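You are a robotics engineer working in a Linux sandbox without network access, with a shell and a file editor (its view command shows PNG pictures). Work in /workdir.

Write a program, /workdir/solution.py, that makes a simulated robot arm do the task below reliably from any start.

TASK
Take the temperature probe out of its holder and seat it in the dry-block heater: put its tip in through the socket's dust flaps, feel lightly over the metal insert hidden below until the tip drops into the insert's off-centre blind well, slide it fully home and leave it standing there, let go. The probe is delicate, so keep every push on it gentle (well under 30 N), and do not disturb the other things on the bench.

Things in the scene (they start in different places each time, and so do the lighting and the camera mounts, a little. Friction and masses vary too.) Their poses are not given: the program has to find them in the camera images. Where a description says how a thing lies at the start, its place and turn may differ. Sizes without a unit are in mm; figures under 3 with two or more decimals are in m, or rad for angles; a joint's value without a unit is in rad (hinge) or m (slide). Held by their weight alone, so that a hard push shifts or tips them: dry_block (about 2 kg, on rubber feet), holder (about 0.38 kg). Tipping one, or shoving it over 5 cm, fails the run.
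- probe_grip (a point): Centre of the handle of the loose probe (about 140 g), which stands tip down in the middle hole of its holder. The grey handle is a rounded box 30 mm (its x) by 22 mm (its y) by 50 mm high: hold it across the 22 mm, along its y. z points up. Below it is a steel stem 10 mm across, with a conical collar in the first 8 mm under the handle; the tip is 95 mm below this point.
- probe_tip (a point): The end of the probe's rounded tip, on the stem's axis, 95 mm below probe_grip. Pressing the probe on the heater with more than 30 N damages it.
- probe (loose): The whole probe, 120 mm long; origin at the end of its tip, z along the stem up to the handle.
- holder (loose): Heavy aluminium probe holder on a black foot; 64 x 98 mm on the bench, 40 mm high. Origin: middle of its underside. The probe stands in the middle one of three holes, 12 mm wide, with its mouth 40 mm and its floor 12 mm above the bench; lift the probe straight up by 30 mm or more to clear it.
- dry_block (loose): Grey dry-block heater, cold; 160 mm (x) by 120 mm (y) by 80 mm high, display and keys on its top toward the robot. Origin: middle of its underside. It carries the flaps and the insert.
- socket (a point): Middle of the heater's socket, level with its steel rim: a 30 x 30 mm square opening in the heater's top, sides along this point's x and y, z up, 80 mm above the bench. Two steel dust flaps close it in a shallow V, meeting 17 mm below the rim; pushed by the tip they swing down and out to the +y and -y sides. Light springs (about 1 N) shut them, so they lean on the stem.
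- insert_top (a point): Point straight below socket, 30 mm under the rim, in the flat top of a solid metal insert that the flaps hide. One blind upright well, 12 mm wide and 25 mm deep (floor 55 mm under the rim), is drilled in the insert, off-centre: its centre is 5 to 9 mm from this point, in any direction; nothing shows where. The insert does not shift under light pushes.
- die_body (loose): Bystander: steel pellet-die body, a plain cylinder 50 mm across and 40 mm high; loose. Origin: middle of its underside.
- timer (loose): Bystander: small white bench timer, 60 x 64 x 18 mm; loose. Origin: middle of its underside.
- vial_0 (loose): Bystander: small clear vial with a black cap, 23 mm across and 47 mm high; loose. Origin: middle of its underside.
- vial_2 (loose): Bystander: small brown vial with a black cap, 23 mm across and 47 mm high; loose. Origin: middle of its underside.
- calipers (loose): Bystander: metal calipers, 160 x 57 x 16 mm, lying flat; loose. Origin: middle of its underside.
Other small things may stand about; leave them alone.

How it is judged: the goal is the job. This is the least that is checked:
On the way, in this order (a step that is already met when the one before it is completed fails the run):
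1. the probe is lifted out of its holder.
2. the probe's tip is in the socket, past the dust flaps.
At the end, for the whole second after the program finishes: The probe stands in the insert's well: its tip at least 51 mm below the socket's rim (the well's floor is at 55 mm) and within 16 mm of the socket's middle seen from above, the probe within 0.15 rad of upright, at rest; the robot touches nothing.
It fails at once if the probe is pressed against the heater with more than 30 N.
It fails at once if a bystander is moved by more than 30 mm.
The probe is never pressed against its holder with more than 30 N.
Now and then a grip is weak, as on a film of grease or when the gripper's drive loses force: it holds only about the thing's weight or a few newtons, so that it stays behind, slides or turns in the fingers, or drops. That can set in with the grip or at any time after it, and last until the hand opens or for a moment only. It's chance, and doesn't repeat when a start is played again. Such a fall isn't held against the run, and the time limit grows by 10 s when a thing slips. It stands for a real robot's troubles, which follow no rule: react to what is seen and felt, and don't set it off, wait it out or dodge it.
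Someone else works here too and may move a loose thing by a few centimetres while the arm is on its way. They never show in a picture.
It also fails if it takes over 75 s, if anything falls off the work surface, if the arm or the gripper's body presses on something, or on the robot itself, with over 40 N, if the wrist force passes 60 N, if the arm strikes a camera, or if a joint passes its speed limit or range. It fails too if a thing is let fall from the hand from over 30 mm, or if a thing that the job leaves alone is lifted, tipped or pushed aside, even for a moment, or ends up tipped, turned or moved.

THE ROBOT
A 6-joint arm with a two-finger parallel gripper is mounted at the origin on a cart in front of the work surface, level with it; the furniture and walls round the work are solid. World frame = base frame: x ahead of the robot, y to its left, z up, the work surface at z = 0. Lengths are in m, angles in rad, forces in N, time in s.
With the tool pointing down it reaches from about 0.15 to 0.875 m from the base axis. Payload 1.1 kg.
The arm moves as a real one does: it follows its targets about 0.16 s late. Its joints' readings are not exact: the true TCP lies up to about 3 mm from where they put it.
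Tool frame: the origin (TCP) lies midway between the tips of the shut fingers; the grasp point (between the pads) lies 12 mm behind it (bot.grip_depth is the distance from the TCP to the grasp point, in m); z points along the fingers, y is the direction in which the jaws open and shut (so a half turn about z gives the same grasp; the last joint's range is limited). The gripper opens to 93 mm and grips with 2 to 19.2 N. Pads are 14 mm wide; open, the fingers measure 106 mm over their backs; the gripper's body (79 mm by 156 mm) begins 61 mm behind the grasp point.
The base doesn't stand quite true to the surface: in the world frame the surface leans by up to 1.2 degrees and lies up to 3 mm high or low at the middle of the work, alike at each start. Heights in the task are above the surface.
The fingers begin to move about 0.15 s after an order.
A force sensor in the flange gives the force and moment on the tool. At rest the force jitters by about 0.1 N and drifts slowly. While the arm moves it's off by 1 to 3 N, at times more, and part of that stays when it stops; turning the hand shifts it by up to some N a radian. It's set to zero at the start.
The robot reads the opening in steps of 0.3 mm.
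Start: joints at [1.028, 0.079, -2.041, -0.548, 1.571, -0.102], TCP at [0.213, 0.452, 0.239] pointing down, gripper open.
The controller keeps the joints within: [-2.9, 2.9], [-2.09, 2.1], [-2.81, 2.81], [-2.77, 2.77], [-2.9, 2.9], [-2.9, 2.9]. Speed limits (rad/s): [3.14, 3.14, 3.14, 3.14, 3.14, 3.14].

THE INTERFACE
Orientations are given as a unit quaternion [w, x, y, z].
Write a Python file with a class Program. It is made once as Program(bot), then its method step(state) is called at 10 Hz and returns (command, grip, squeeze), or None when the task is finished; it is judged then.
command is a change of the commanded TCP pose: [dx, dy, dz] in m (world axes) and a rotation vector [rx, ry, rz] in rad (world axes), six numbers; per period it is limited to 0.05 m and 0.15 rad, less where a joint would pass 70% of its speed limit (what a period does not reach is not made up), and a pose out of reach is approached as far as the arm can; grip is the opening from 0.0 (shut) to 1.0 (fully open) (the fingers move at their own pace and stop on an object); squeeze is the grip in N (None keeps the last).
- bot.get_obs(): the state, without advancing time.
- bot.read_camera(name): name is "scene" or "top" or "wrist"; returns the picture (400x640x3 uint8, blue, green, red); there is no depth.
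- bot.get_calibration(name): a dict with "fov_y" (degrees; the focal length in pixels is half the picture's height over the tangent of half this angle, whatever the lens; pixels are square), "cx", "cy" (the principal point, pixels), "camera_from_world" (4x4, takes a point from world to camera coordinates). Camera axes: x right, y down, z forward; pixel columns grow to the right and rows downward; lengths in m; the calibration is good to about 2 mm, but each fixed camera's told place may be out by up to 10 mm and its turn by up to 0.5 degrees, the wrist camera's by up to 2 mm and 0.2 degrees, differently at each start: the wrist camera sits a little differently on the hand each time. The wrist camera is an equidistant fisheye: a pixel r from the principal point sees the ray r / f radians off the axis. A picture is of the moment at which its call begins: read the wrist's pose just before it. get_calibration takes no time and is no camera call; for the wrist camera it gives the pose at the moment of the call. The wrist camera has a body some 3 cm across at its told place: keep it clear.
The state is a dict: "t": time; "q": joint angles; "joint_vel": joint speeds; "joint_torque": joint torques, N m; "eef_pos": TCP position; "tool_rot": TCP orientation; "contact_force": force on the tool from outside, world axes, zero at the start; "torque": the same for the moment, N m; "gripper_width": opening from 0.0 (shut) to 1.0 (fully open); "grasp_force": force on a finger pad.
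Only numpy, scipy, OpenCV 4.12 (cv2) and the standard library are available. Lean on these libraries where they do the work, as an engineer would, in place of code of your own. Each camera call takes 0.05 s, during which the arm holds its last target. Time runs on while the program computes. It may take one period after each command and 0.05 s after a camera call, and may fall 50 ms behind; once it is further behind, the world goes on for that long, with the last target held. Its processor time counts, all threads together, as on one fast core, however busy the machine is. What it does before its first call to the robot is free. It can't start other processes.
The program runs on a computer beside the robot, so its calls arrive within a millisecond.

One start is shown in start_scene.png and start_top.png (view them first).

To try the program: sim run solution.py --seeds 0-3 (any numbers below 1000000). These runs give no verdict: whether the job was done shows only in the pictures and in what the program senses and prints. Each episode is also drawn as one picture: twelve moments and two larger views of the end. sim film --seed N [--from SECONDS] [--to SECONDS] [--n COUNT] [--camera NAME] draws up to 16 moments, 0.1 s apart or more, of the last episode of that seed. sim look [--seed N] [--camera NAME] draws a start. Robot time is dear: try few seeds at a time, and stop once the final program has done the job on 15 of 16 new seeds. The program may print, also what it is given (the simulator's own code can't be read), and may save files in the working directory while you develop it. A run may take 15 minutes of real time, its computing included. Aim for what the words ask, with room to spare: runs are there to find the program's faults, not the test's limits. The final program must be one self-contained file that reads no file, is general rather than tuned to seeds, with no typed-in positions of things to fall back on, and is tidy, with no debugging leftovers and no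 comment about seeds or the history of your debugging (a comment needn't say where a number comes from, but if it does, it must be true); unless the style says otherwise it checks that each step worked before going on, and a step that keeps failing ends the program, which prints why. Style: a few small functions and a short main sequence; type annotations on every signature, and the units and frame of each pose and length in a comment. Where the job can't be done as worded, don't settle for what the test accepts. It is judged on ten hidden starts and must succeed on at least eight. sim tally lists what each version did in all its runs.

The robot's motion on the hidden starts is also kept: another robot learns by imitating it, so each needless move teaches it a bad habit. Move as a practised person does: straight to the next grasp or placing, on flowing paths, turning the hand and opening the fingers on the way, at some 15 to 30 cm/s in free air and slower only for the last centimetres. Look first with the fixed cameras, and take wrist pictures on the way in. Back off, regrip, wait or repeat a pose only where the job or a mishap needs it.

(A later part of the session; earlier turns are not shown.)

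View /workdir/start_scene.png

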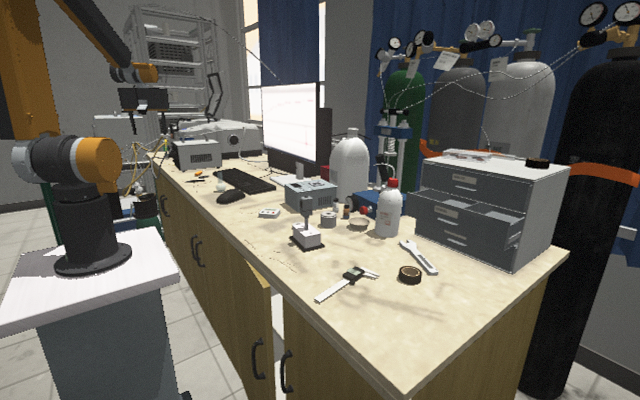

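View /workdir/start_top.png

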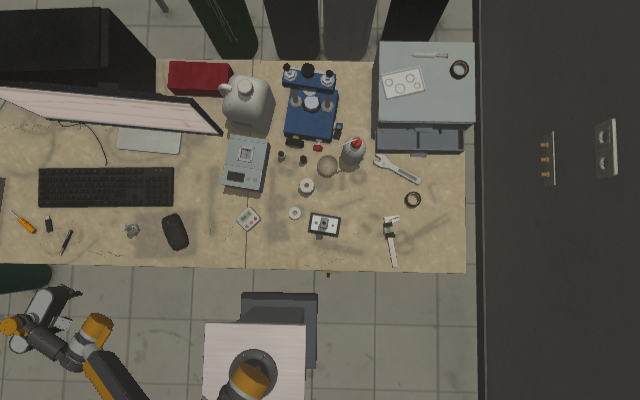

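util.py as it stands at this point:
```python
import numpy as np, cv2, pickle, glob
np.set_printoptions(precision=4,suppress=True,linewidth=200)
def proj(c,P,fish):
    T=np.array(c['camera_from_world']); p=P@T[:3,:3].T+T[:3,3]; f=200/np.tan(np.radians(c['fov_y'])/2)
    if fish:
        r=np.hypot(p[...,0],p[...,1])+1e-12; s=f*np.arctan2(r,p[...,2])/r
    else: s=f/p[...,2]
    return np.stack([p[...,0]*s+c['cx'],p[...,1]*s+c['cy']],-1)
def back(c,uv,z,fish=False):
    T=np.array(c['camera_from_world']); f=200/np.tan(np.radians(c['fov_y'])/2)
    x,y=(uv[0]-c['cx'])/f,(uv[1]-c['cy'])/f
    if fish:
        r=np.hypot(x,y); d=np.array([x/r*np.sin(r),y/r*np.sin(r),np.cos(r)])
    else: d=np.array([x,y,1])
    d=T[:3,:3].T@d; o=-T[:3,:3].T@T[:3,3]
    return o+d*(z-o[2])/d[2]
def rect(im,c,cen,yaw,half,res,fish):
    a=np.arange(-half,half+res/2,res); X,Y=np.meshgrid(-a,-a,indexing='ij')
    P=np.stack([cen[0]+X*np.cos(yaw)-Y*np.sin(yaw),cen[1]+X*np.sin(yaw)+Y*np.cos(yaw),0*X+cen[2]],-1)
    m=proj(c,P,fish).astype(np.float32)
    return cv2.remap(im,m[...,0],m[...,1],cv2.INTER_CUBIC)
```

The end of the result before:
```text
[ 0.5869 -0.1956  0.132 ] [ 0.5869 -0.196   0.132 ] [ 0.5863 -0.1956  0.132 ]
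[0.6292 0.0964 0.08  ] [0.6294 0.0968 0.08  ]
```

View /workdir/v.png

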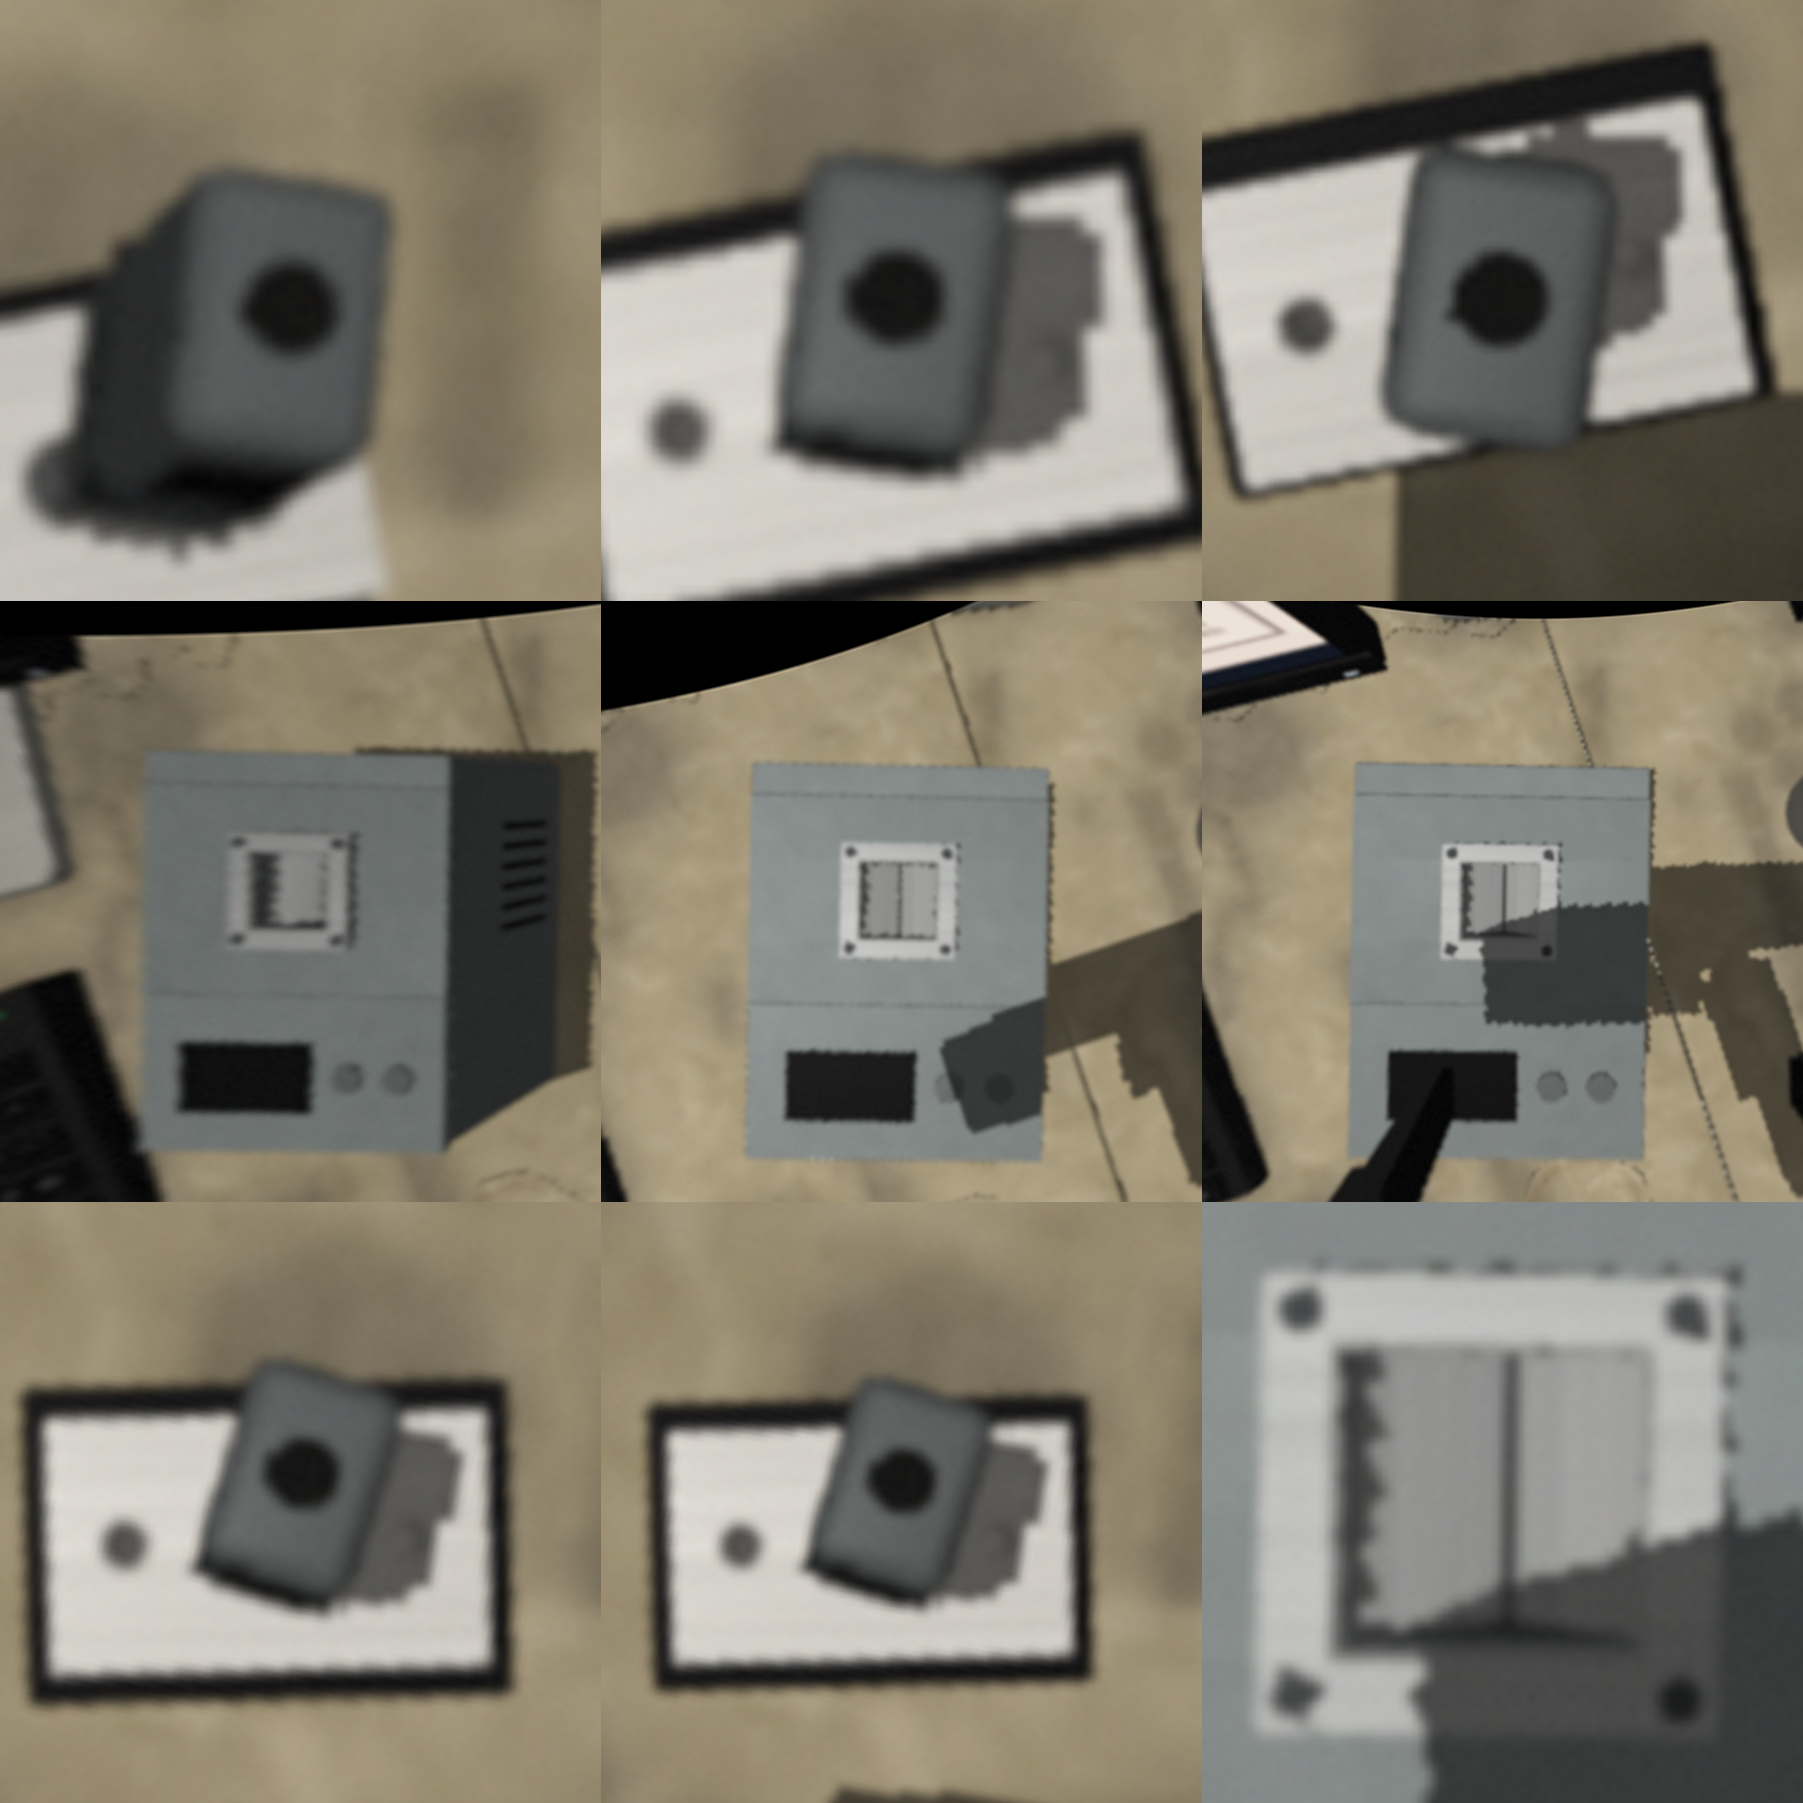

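```bash
cd /workdir; for s in $(seq 4 27); do sim look --seed $s --camera top | tail -1 | cut -d' ' -f2 | xargs -I{} mv {} data/top$s.png; done; python3 -c "
from util import *
c=[cv2.resize(cv2.imread(f'data/top{i}.png')[70:280,180:430],None,fx=1.3,fy=1.3,interpolation=cv2.INTER_CUBIC) for i in range(4,28)]
cv2.imwrite('v.png',np.vstack([np.hstack(c[i:i+6]) for i in range(0,24,6)]))
log,pics=pickle.load(open('data/e0.pkl','rb'))
cv2.imwrite('v2.png',np.vstack([cv2.resize(pics[1][1][40:260,200:480],None,fx=4,fy=4,interpolation=cv2.INTER_CUBIC),cv2.resize(pics[0][1][40:200,120:400],None,fx=4,fy=4,interpolation=cv2.INTER_CUBIC)]))
"
```

View /workdir/v.png

View /workdir/v2.png

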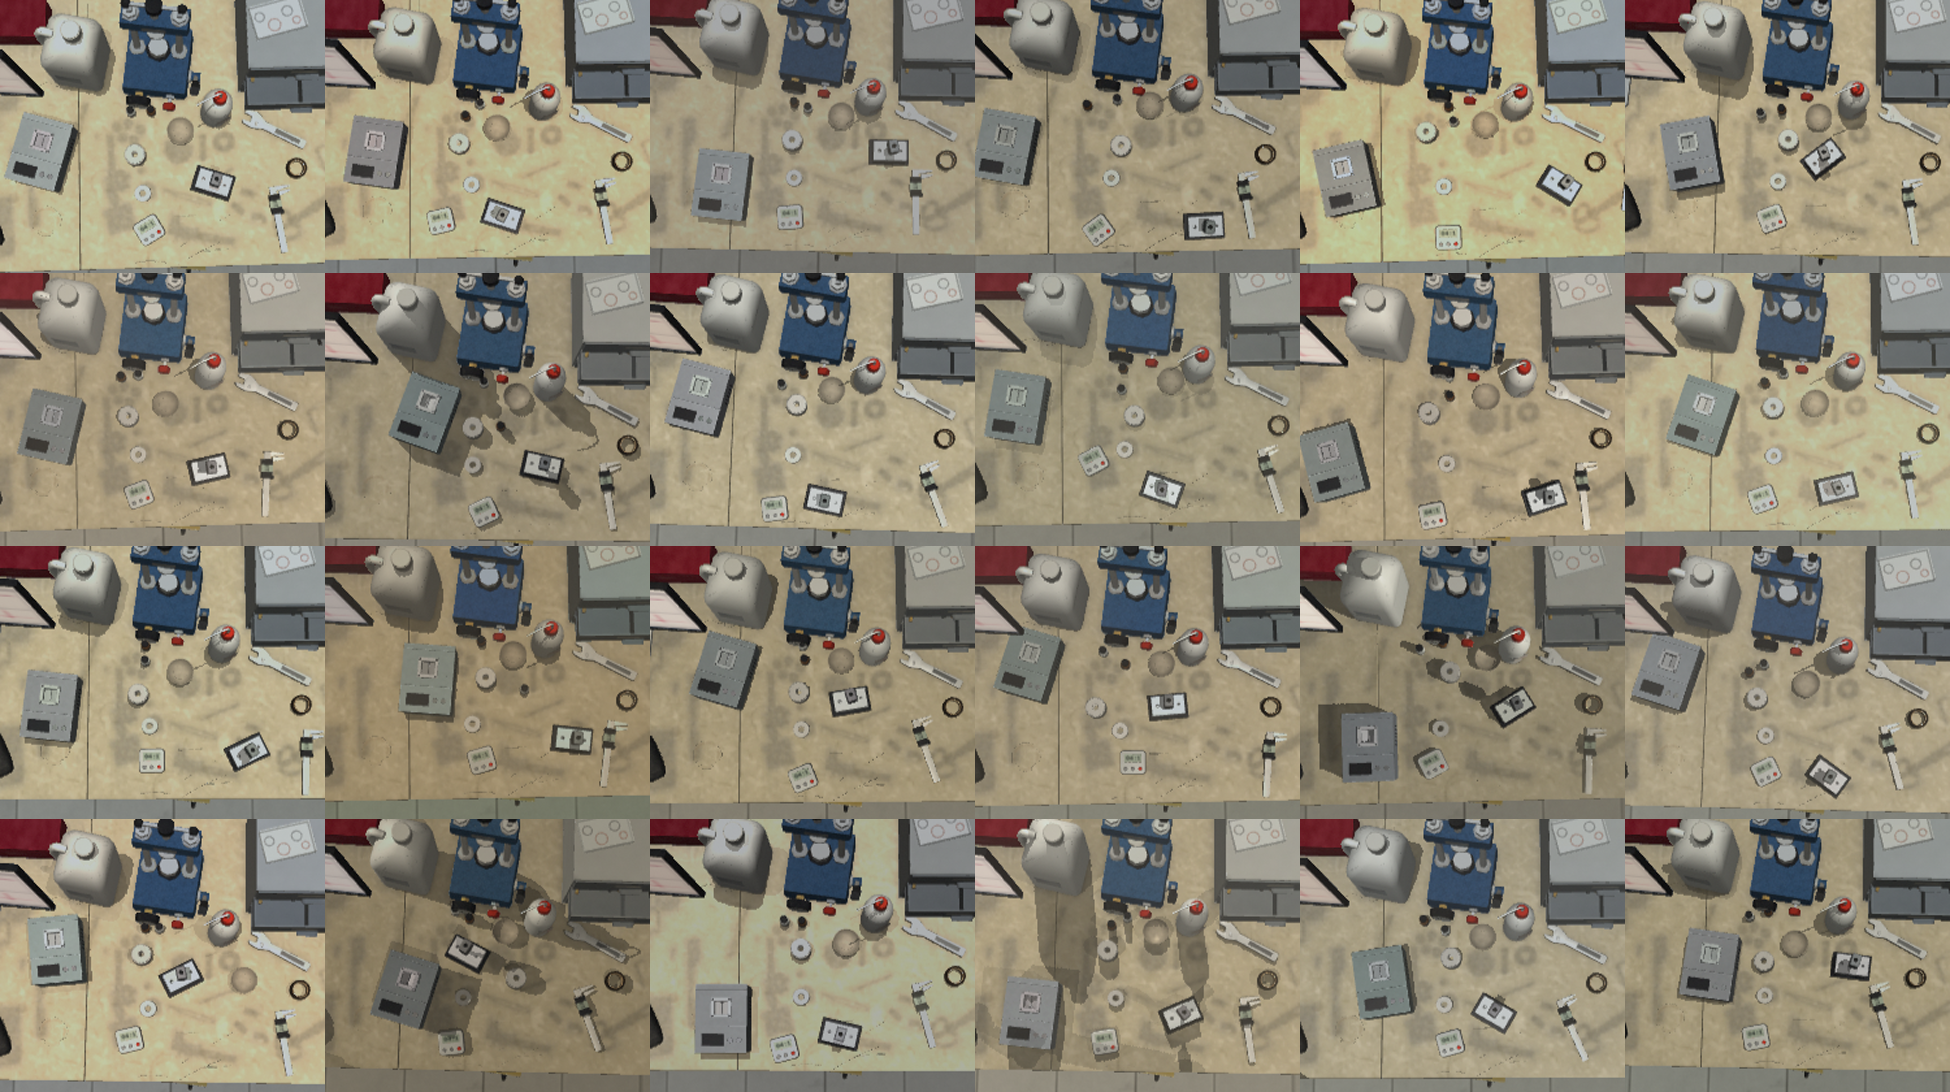

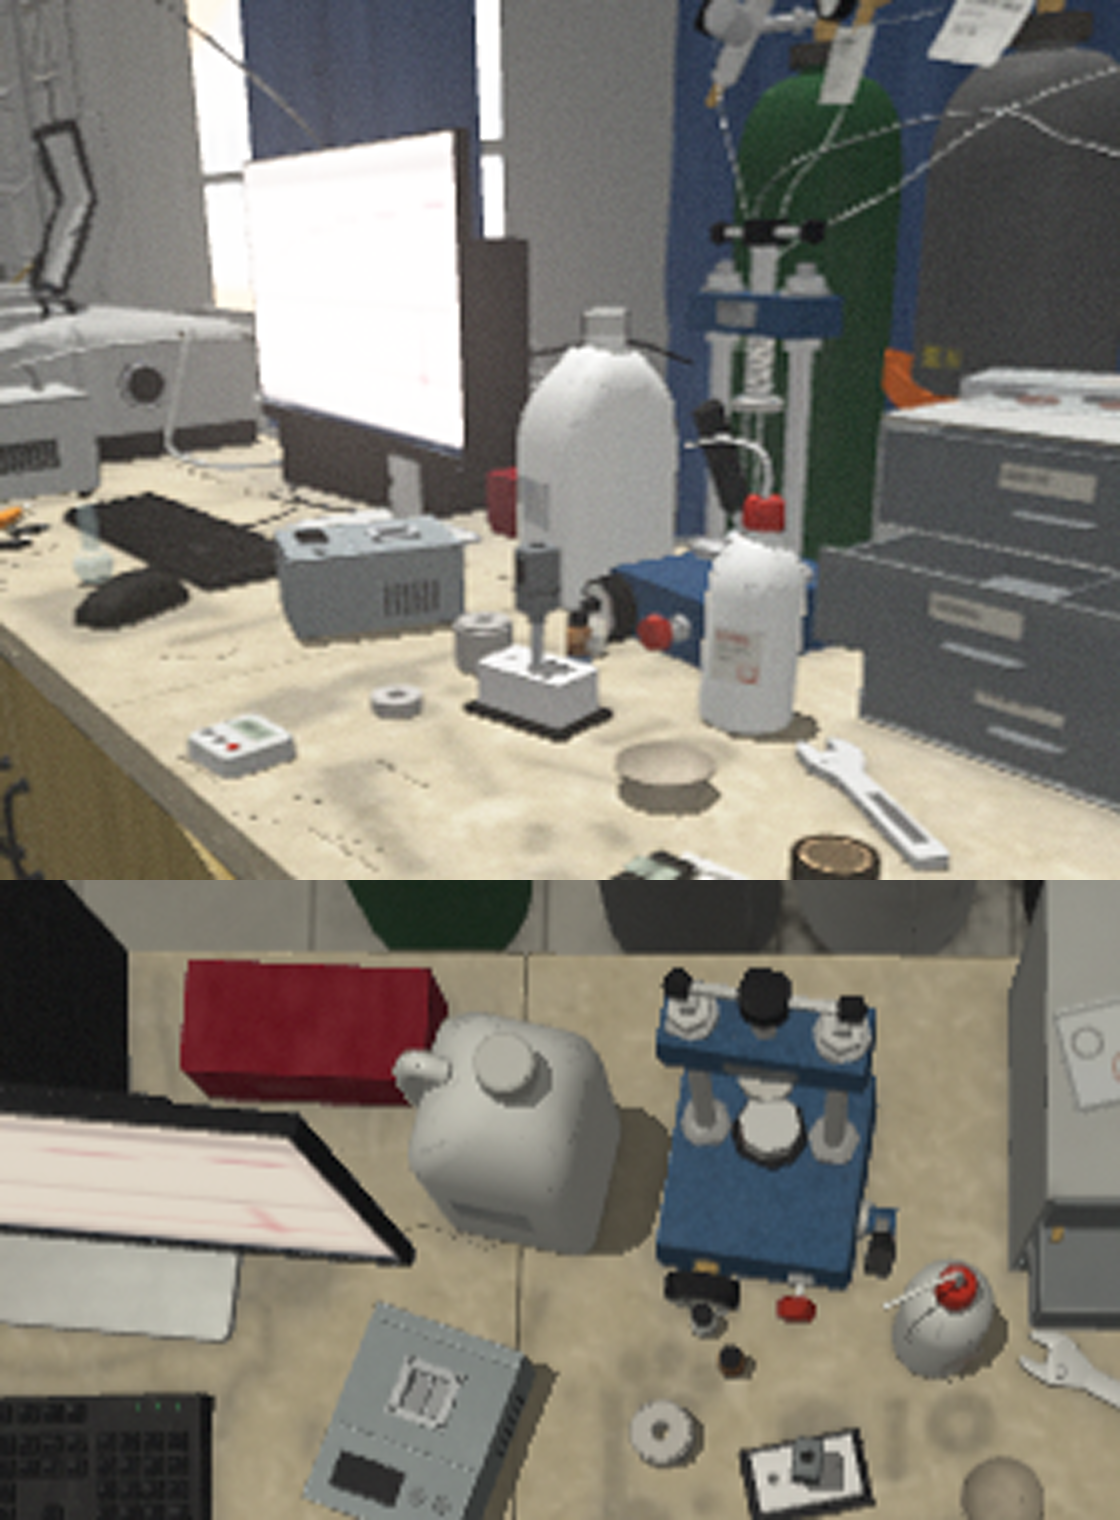

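```bash
cd /workdir; python3 -c "
from util import *
log,pics=pickle.load(open('data/e0.pkl','rb'))
def tri(a,b):
    A=np.zeros((3,3));B=np.zeros(3)
    for c,uv in ((pics[1][2],(200+a[0]/4,40+a[1]/4)),(pics[0][2],(120+b[0]/4,40+(b[1]-880)/4))):
        o=back(c,uv,0);d=back(c,uv,1)-o;d/=np.linalg.norm(d);M=np.eye(3)-np.outer(d,d);A+=M;B+=M@o
    return np.linalg.solve(A,B)
print('mon bottom',tri((464,458),(412,1262)),'top',tri((458,130),(296,1135)))
print('jug cap',tri((605,310),(505,1062)),'bottle cap',tri((765,497),(957,1283)),'spout',tri((686,445),(885,1305)),'lever',tri((708,405),(880,1258)))
"
```

```text
mon bottom [0.7224 0.0927 0.1453] top [0.7274 0.0931 0.4423]
jug cap [0.8253 0.0036 0.2812] bottle cap [ 0.7029 -0.3026  0.168 ] spout [ 0.6792 -0.2489  0.202 ] lever [ 0.7061 -0.2444  0.2275]
```

```bash
cd /workdir; for s in 12 21 19; do sim look --seed $s --camera scene | tail -1 | cut -d' ' -f2 | xargs -I{} mv {} data/scene$s.png; done; python3 -c "
from util import *
a=[cv2.resize(cv2.imread(f'data/top{i}.png')[90:210,160:280],None,fx=5,fy=5,interpolation=cv2.INTER_CUBIC) for i in (12,21,19)]
b=[cv2.resize(cv2.imread(f'data/scene{i}.png')[110:230,250:370],None,fx=5,fy=5,interpolation=cv2.INTER_CUBIC) for i in (12,21,19)]
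cv2.imwrite('v.png',np.vstack([np.hstack(a),np.hstack(b)]))"
```

View /workdir/v.png

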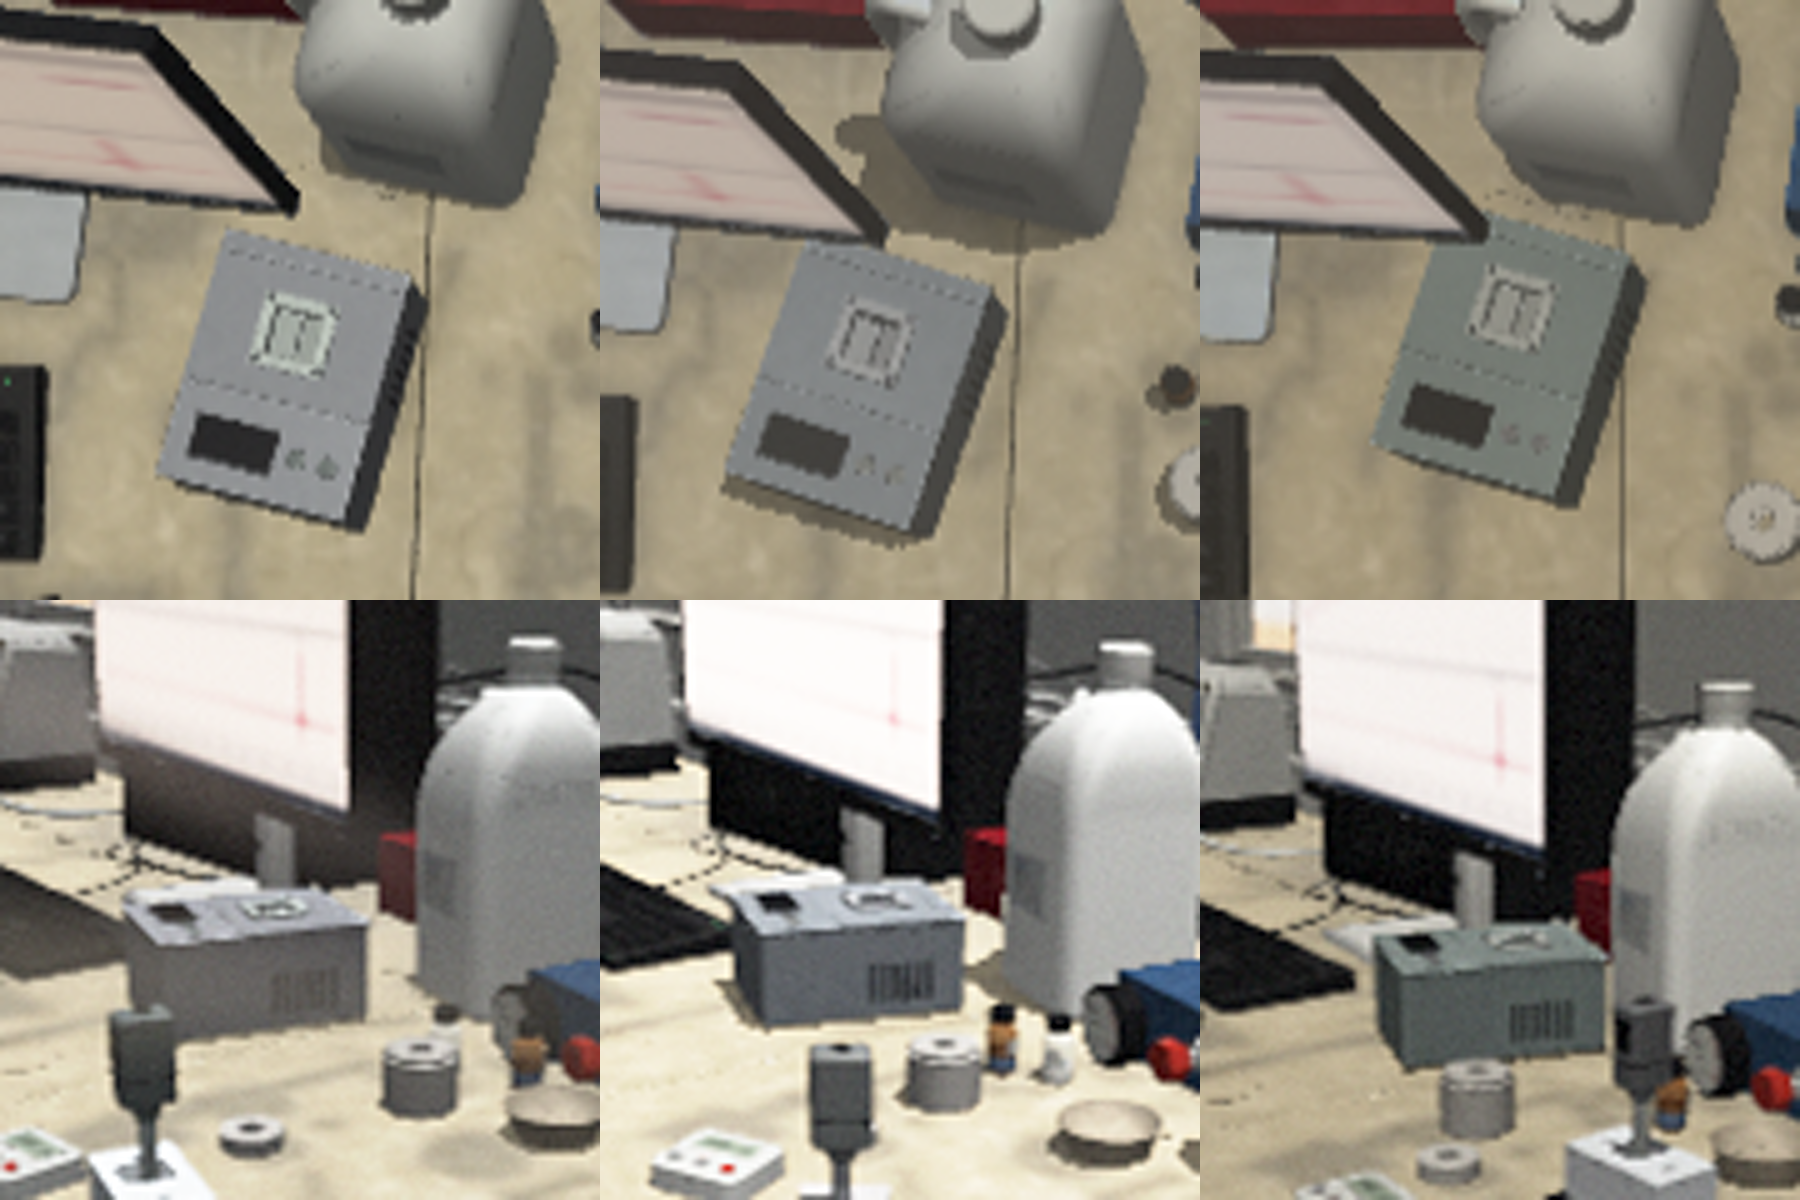

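```bash
cd /workdir; cat > vis.py <<'E'
from __future__ import annotations
from dataclasses import dataclass
from typing import Any, Callable, Generator
import cv2
import numpy as np
from scipy.optimize import least_squares
from scipy.spatial.transform import Rotation

Array = np.ndarray
UP = np.array([0.0, 0.0, 1.0])


@dataclass
class Pose:
    """A frame's origin (m) and orientation in its parent frame: the world, unless said otherwise."""
    pos: Array
    rot: Rotation

    def __mul__(self, other: Pose) -> Pose:
        return Pose(self.apply(other.pos), self.rot * other.rot)

    def apply(self, points: Array) -> Array:
        return self.rot.apply(points) + self.pos

    def inv(self) -> Pose:
        return Pose(-self.rot.inv().apply(self.pos), self.rot.inv())

    def shifted(self, offset: Array) -> Pose:
        return Pose(self.pos + offset, self.rot)

    @property
    def yaw(self) -> float:
        """Turn about the vertical (rad), read from the y axis, which stays level when the hand leans."""
        y = self.rot.apply([0.0, 1.0, 0.0])
        return float(np.arctan2(-y[0], y[1]))


def upright(pos: Array, yaw: float) -> Pose:
    """The level frame at pos (m, world), turned by yaw (rad)."""
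    return Pose(np.array(pos, float), Rotation.from_rotvec(yaw * UP))


def box(centre: tuple[float, float, float], size: tuple[float, float], sign: int, step: float, corner: float = 0.002) -> Array:
    rows = []
    for axis in (0, 1):
        half = size[1 - axis] / 2 - corner
        for along in np.linspace(-half, half, max(2, round(2 * half / step) + 1)):
            for side in (-1, 1):
                normal, tangent = side * np.eye(3)[axis], np.eye(3)[1 - axis]
                rows.append([*(centre + normal * size[axis] / 2 + tangent * along), *normal, sign])
    return np.array(rows)


def ring(centre: tuple[float, float, float], radius: float, sign: int, count: int) -> Array:
    turn = np.arange(count) * 2 * np.pi / count
    normals = np.c_[np.cos(turn), np.sin(turn), np.zeros(count)]
    return np.c_[centre + radius * normals, normals, np.full(count, sign)]


HEATER = np.vstack([box((-0.025, 0, 0), (0.160, 0.120), 0, 0.012),
                    box((0, 0, 0), (0.046, 0.046), 0, 0.006),
                    box((0, 0, 0), (0.030, 0.030), 0, 0.008),
                    box((-0.075, 0.020, 0), (0.028, 0.052), 1, 0.006)])
HOLDER = np.vstack([box((0, 0, -0.035), (0.064, 0.098), 1, 0.007),
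                    box((0, 0, 0), (0.048, 0.082), -1, 0.007)])
HANDLE = np.vstack([ring((0, 0, 0), 0.005, 1, 24), box((0, 0, -0.003), (0.030, 0.022), 0, 0.002, 0.004)])


class View:
    def __init__(self, image: Array, calibration: dict[str, Any], fisheye: bool) -> None:
        self.image = image.astype(np.float32)
        self.from_world = np.asarray(calibration["camera_from_world"])
        self.focal = image.shape[0] / 2 / np.tan(np.radians(calibration["fov_y"]) / 2)
        self.centre = np.array([calibration["cx"], calibration["cy"]])
        self.fisheye = fisheye

    def project(self, points: Array) -> Array:
        p = points @ self.from_world[:3, :3].T + self.from_world[:3, 3]
        off_axis = np.hypot(p[..., 0], p[..., 1]) + 1e-12
        scale = np.arctan2(off_axis, p[..., 2]) / off_axis if self.fisheye else 1 / p[..., 2]
        return self.centre + self.focal * scale[..., None] * p[..., :2]

    def sample(self, pixels: Array) -> Array:
        return cv2.remap(self.image, pixels.astype(np.float32), None, cv2.INTER_LINEAR, borderMode=cv2.BORDER_REPLICATE)


def edge_maps(view: View, xs: Array, ys: Array, z: float) -> Array:
    plane = np.stack(np.broadcast_arrays(xs[:, None], ys[None, :], z), -1)
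    shade = cv2.GaussianBlur(np.log(view.sample(view.project(plane)) + 12), (0, 0), 0.7)
    gx, gy = (cv2.Sobel(shade, cv2.CV_32F, *order, scale=1 / 8) for order in ((0, 1), (1, 0)))
    strongest = np.argmax(gx * gx + gy * gy, -1)[..., None]
    gx, gy = (np.take_along_axis(g, strongest, -1)[..., 0] for g in (gx, gy))
    size = np.hypot(gx, gy) + 1e-6
    turns = (np.arange(24) * np.pi / 12).astype(np.float32)[:, None, None]
    along = np.maximum(np.cos(turns) * (gx / size) + np.sin(turns) * (gy / size), 0)
    along *= along
    signed = along * along * (size / (size + 0.04))
    return np.stack([signed + np.roll(signed, 12, 0), signed, np.roll(signed, 12, 0)])


def search(view: View, model: Array, middle: Array, reach: tuple[float, float], yaws: Array, cell: float) -> tuple[Pose, float]:
    margin = int(np.hypot(model[:, 0], model[:, 1]).max() / cell) + 1
    nx, ny = (int(r / cell) for r in reach)
    xs, ys = (m + cell * np.arange(-n - margin, n + margin + 1) for m, n in zip(middle, (nx, ny)))
    heights, layer = np.unique(model[:, 2], return_inverse=True)
    maps = [edge_maps(view, xs, ys, middle[2] + z) for z in heights]
    scores = np.zeros((len(yaws), 2 * nx + 1, 2 * ny + 1), np.float32)
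    for score, yaw in zip(scores, yaws):
        cells = np.rint(upright(np.zeros(3), yaw).apply(model[:, :3]) / cell).astype(int) + margin
        turns = np.rint((np.arctan2(model[:, 4], model[:, 3]) + yaw) * 12 / np.pi).astype(int) % 24
        for k, sign, turn, (i, j, _) in zip(layer, model[:, 6].astype(int), turns, cells.tolist()):
            score += maps[k][sign, turn, i:i + 2 * nx + 1, j:j + 2 * ny + 1]
    k, i, j = np.unravel_index(scores.argmax(), scores.shape)
    return upright([xs[i + margin], ys[j + margin], middle[2]], yaws[k]), float(scores.max()) / len(model)


def snap_edges(view: View, model: Array, pose: Pose, width: float) -> tuple[Array, Array, Array]:
    pixels = view.project(pose.apply(model[:, :3]))
    tangent = view.project(pose.apply(model[:, :3] + 1e-4 * np.cross(UP, model[:, 3:6]))) - pixels
    tangent /= np.linalg.norm(tangent, axis=1, keepdims=True)
    across = np.c_[-tangent[:, 1], tangent[:, 0]]
    steps = np.arange(-width - 1, width + 1.1, 0.5)
    strip = pixels[:, None] + steps[None, :, None] * across[:, None]
    profile = sum(view.sample(strip + side * tangent[:, None]) for side in (-1, 0, 1)) / 3
    slope = profile[:, 4:] - profile[:, :-4]
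    strength = np.linalg.norm(slope, axis=2) * (slope.sum(2) * model[:, 6:] >= 0)
    steps, rows = steps[2:-2], np.arange(len(model))
    peak = np.argmax(strength * np.exp(-0.5 * (steps / width) ** 2), 1).clip(1, len(steps) - 2)
    before, top, after = (strength[rows, peak + k] for k in (-1, 0, 1))
    shift = steps[peak] + 0.25 * ((after - before) / np.maximum(2 * top - before - after, 1e-3)).clip(-2, 2)
    found = (top > 6 + 0.05 * profile.mean((1, 2))) & (top > 0.9 * np.maximum(before, after))
    return pixels + shift[:, None] * across, across, found


def refine(view: View, model: Array, start: Pose, height_spread: float = 0.01) -> tuple[Pose, float]:
    def placed(change: Array) -> Pose:
        return Pose(start.pos + change[:3], start.rot * Rotation.from_rotvec(change[3] * UP))

    def misfit(change: Array) -> Array:
        gaps = np.sum((view.project(placed(change).apply(model[:, :3])) - edges) * across, 1)
        return np.r_[gaps[found], change[2] / height_spread]

    change = np.zeros(4)
    for width in (4.0, 2.5, 2.0):
        edges, across, found = snap_edges(view, model, placed(change), width)
        fit = least_squares(misfit, change, loss="cauchy", f_scale=width / 4, x_scale=[1e-3, 1e-3, 1e-3, 0.02], max_nfev=6)
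        change = fit.x
    return placed(change), float(np.sum(np.abs(fit.fun[:-1]) < 1.0)) / len(model)
E
cat > t1.py <<'E'
from util import *
from vis import *
import time
cv2.setNumThreads(1)
log,pics=pickle.load(open('data/e0.pkl','rb'))
c=pics[0][2]; out=[]
for s in range(4,28):
    v=View(cv2.imread(f'data/top{s}.png'),c,False); t=time.time()
    h,sh=search(v,HEATER,np.array([.58,0,.08]),(.22,.3),np.arange(-.9,.91,.06),.003)
    o,so=search(v,HOLDER,np.array([.53,-.15,.04]),(.22,.3),np.arange(-1.57,1.57,.08),.003)
    t=time.time()-t
    h2,q1=refine(v,HEATER,h,.001);o2,q2=refine(v,HOLDER,o,.001)
    print(s,h2.pos,round(h2.yaw,2),round(sh,2),round(q1,2),o2.pos,round(o2.yaw,2),round(so,2),round(q2,2),round(t,2))
for i in range(9,28):
    v=View(pics[i][1],pics[i][2],True); r=[i]
    for M,p,re,ys,ce in ((HEATER,[.638,.095,.08],.06,np.arange(-.7,0,.05),.002),(HOLDER,[.579,-.195,.04],.06,np.arange(-.2,.6,.06),.002),(HANDLE,[.587,-.196,.132],.012,np.arange(-1.57,1.57,.1),.0007)):
        t=time.time();a,s=search(v,M,np.array(p),(re,re),ys,ce);t1=time.time();b,q=refine(v,M,a)
        r+=[b.pos,f'{b.yaw:.3f} {s:.2f} {q:.2f} {1e3*(t1-t):.0f}+{1e3*(time.time()-t1):.0f}ms']
    print(*r)
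E
OMP_NUM_THREADS=1 python3 t1.py
```

```text
4 [0.6075 0.1385 0.08  ] -0.26 0.57 0.77 [ 0.5138 -0.2634  0.04  ] -0.3 0.76 1.0 0.08
5 [0.608  0.1186 0.0798] -0.13 0.58 0.82 [ 0.4343 -0.1775  0.0399] -0.32 0.79 1.0 0.06
6 [0.5319 0.068  0.0798] -0.09 0.54 0.88 [ 0.5892 -0.3267  0.04  ] -0.03 0.64 0.97 0.06
7 [0.6196 0.1651 0.0802] -0.16 0.54 0.82 [ 0.4101 -0.3014  0.04  ] 0.06 0.76 0.99 0.06
8 [0.5458 0.1368 0.0799] 0.24 0.63 0.83 [ 0.5083 -0.3761  0.04  ] -0.55 0.69 0.93 0.06
9 [0.6055 0.0898 0.0798] 0.2 0.61 0.85 [ 0.5735 -0.2269  0.04  ] 0.65 0.7 0.99 0.06
10 [0.6035 0.1145 0.0798] -0.21 0.56 0.9 [ 0.4821 -0.2522  0.0399] 0.23 0.76 1.0 0.06
11 [ 0.6371 -0.0035  0.08  ] -0.33 0.63 0.81 [ 0.4875 -0.2722  0.04  ] -0.22 0.78 1.0 0.06
12 [0.6742 0.1196 0.0798] -0.24 0.58 0.8 [ 0.4069 -0.1708  0.0399] -0.21 0.79 1.0 0.06
13 [0.6508 0.1401 0.08  ] -0.13 0.56 0.83 [ 0.4326 -0.2001  0.04  ] -0.34 0.75 1.0 0.06
14 [0.5196 0.1675 0.08  ] 0.29 0.56 0.8 [ 0.4126 -0.3377  0.04  ] 0.31 0.77 1.0 0.06
15 [0.6309 0.0512 0.08  ] -0.3 0.57 0.81 [ 0.4349 -0.2584  0.04  ] 0.23 0.75 1.0 0.07
16 [0.5902 0.1198 0.0798] -0.08 0.55 0.83 [ 0.4586 -0.3457  0.0399] 0.45 0.78 0.93 0.07
17 [ 0.6522 -0.003   0.0801] -0.06 0.59 0.86 [ 0.4879 -0.3453  0.04  ] -0.11 0.72 0.99 0.06
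18 [0.6745 0.0602 0.0798] -0.27 0.56 0.74 [ 0.5824 -0.2318  0.0399] 0.17 0.69 0.99 0.07
19 [0.6901 0.1093 0.0799] -0.26 0.55 0.75 [ 0.5693 -0.214   0.0399] 0.09 0.7 0.95 0.07
20 [0.4928 0.0759 0.0799] 0.05 0.6 0.86 [ 0.5674 -0.2636  0.04  ] 0.56 0.73 1.0 0.07
21 [0.6715 0.1332 0.0798] -0.3 0.52 0.81 [ 0.3995 -0.2376  0.0399] -0.64 0.74 1.0 0.07
22 [0.6585 0.1122 0.0798] 0.11 0.56 0.82 [ 0.5731 -0.1857  0.0399] 0.47 0.75 0.99 0.07
23 [0.5638 0.0424 0.0799] -0.28 0.59 0.83 [ 0.6331 -0.091   0.04  ] -0.48 0.68 0.95 0.07
24 [0.4971 0.0682 0.0798] 0.01 0.58 0.82 [ 0.4358 -0.207   0.04  ] -0.23 0.78 1.0 0.07
25 [0.51   0.1051 0.0798] -0.1 0.54 0.86 [ 0.4824 -0.2458  0.0399] 0.4 0.73 0.99 0.07
26 [0.5815 0.0514 0.0799] 0.17 0.57 0.85 [ 0.4872 -0.2167  0.0399] -0.53 0.76 1.0 0.06
27 [0.6235 0.0373 0.0799] -0.14 0.54 0.81 [ 0.6016 -0.2957  0.0399] -0.12 0.65 0.95 0.06
9 [0.6328 0.0972 0.0691] -0.350 0.26 0.29 9+7ms [ 0.5755 -0.192   0.0343] 0.198 0.55 0.67 6+7ms [ 0.5952 -0.2189  0.1033] -0.026 0.62 0.95 5+6ms
10 [0.6324 0.096  0.0801] -0.344 0.40 0.56 7+8ms [ 0.5766 -0.1919  0.035 ] 0.194 0.60 0.71 6+6ms [ 0.5914 -0.2079  0.108 ] -0.081 0.68 0.95 6+6ms
11 [0.6336 0.097  0.0803] -0.332 0.56 0.60 8+8ms [ 0.5775 -0.1918  0.0345] 0.192 0.62 0.80 6+6ms [ 0.5888 -0.2003  0.1138] -0.098 0.71 0.92 6+7ms
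12 [0.6336 0.0963 0.0803] -0.340 0.61 0.73 8+7ms [ 0.5778 -0.1913  0.0344] 0.191 0.68 0.91 6+7ms [ 0.587  -0.1963  0.1255] -0.118 0.69 0.78 6+7ms
13 [0.6338 0.0965 0.0803] -0.340 0.62 0.74 8+8ms [ 0.578  -0.191   0.0349] 0.192 0.75 0.94 6+6ms [ 0.587  -0.1956  0.1292] -0.123 0.70 0.86 6+6ms
14 [0.6337 0.097  0.0796] -0.341 0.61 0.71 7+8ms [ 0.578  -0.191   0.0349] 0.191 0.75 0.94 6+6ms [ 0.5871 -0.1956  0.1288] -0.120 0.70 0.84 6+7ms
15 [0.6335 0.0968 0.0796] -0.342 0.61 0.70 8+8ms [ 0.5778 -0.1911  0.0353] 0.191 0.76 0.95 6+6ms [ 0.5866 -0.1957  0.1311] -0.144 0.72 0.75 6+7ms
16 [0.633  0.0971 0.0792] -0.342 0.64 0.71 7+7ms [ 0.5774 -0.1911  0.0352] 0.193 0.70 0.97 6+6ms [ 0.5865 -0.1957  0.1294] -0.137 0.76 0.88 5+6ms
17 [0.6329 0.0964 0.0797] -0.342 0.65 0.71 7+7ms [ 0.5771 -0.191   0.0371] 0.191 0.63 0.80 6+7ms [ 0.5866 -0.1958  0.1276] -0.143 0.73 0.94 6+6ms
18 [0.6328 0.0963 0.0798] -0.343 0.65 0.75 7+7ms [ 0.577  -0.191   0.0372] 0.193 0.66 0.76 6+7ms [ 0.5866 -0.1958  0.1275] -0.135 0.74 0.95 5+6ms
19 [0.6325 0.0968 0.0792] -0.342 0.64 0.71 7+7ms [ 0.5768 -0.1913  0.0337] 0.191 0.56 0.69 6+7ms [ 0.5851 -0.1975  0.1195] -0.115 0.71 0.88 6+6ms
20 [0.633  0.0968 0.0803] -0.327 0.62 0.64 7+8ms [ 0.5759 -0.191   0.035 ] 0.192 0.57 0.52 6+6ms [ 0.5839 -0.2016  0.1166] -0.087 0.73 0.84 5+6ms
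21 [0.6314 0.0975 0.079 ] -0.344 0.64 0.77 7+7ms [ 0.5749 -0.1903  0.0358] 0.191 0.50 0.52 6+6ms [ 0.5839 -0.1964  0.1264] -0.130 0.71 0.86 5+6ms
22 [0.6306 0.0979 0.0784] -0.345 0.64 0.81 7+7ms [ 0.5738 -0.1898  0.0347] 0.189 0.54 0.63 6+7ms [ 0.5828 -0.2026  0.1202] -0.045 0.67 0.88 5+7ms
23 [0.6301 0.0982 0.0777] -0.346 0.62 0.81 7+7ms [ 0.5736 -0.1889  0.0357] 0.192 0.56 0.59 6+7ms [ 0.5783 -0.2259  0.1002] -0.022 0.62 0.89 5+7ms
24 [0.63   0.0983 0.0776] -0.345 0.61 0.81 7+7ms [ 0.5733 -0.1893  0.0346] 0.192 0.57 0.63 6+7ms [ 0.5783 -0.2257  0.1004] -0.016 0.63 0.91 5+7ms
25 [0.63   0.0983 0.0779] -0.345 0.63 0.80 7+7ms [ 0.5735 -0.1887  0.0355] 0.192 0.57 0.53 6+7ms [ 0.5822 -0.1966  0.1255] -0.008 0.64 0.91 6+7ms
26 [0.6298 0.0981 0.078 ] -0.346 0.60 0.70 7+8ms [ 0.5736 -0.1883  0.0361] 0.194 0.58 0.57 6+7ms [ 0.5831 -0.1937  0.1282] -0.117 0.69 0.89 6+6ms
27 [0.6297 0.0983 0.0777] -0.343 0.56 0.72 8+8ms [ 0.5739 -0.1876  0.0369] 0.196 0.58 0.57 6+7ms [ 0.5895 -0.1861  0.1352] 1.395 0.34 0.50 6+5ms
```

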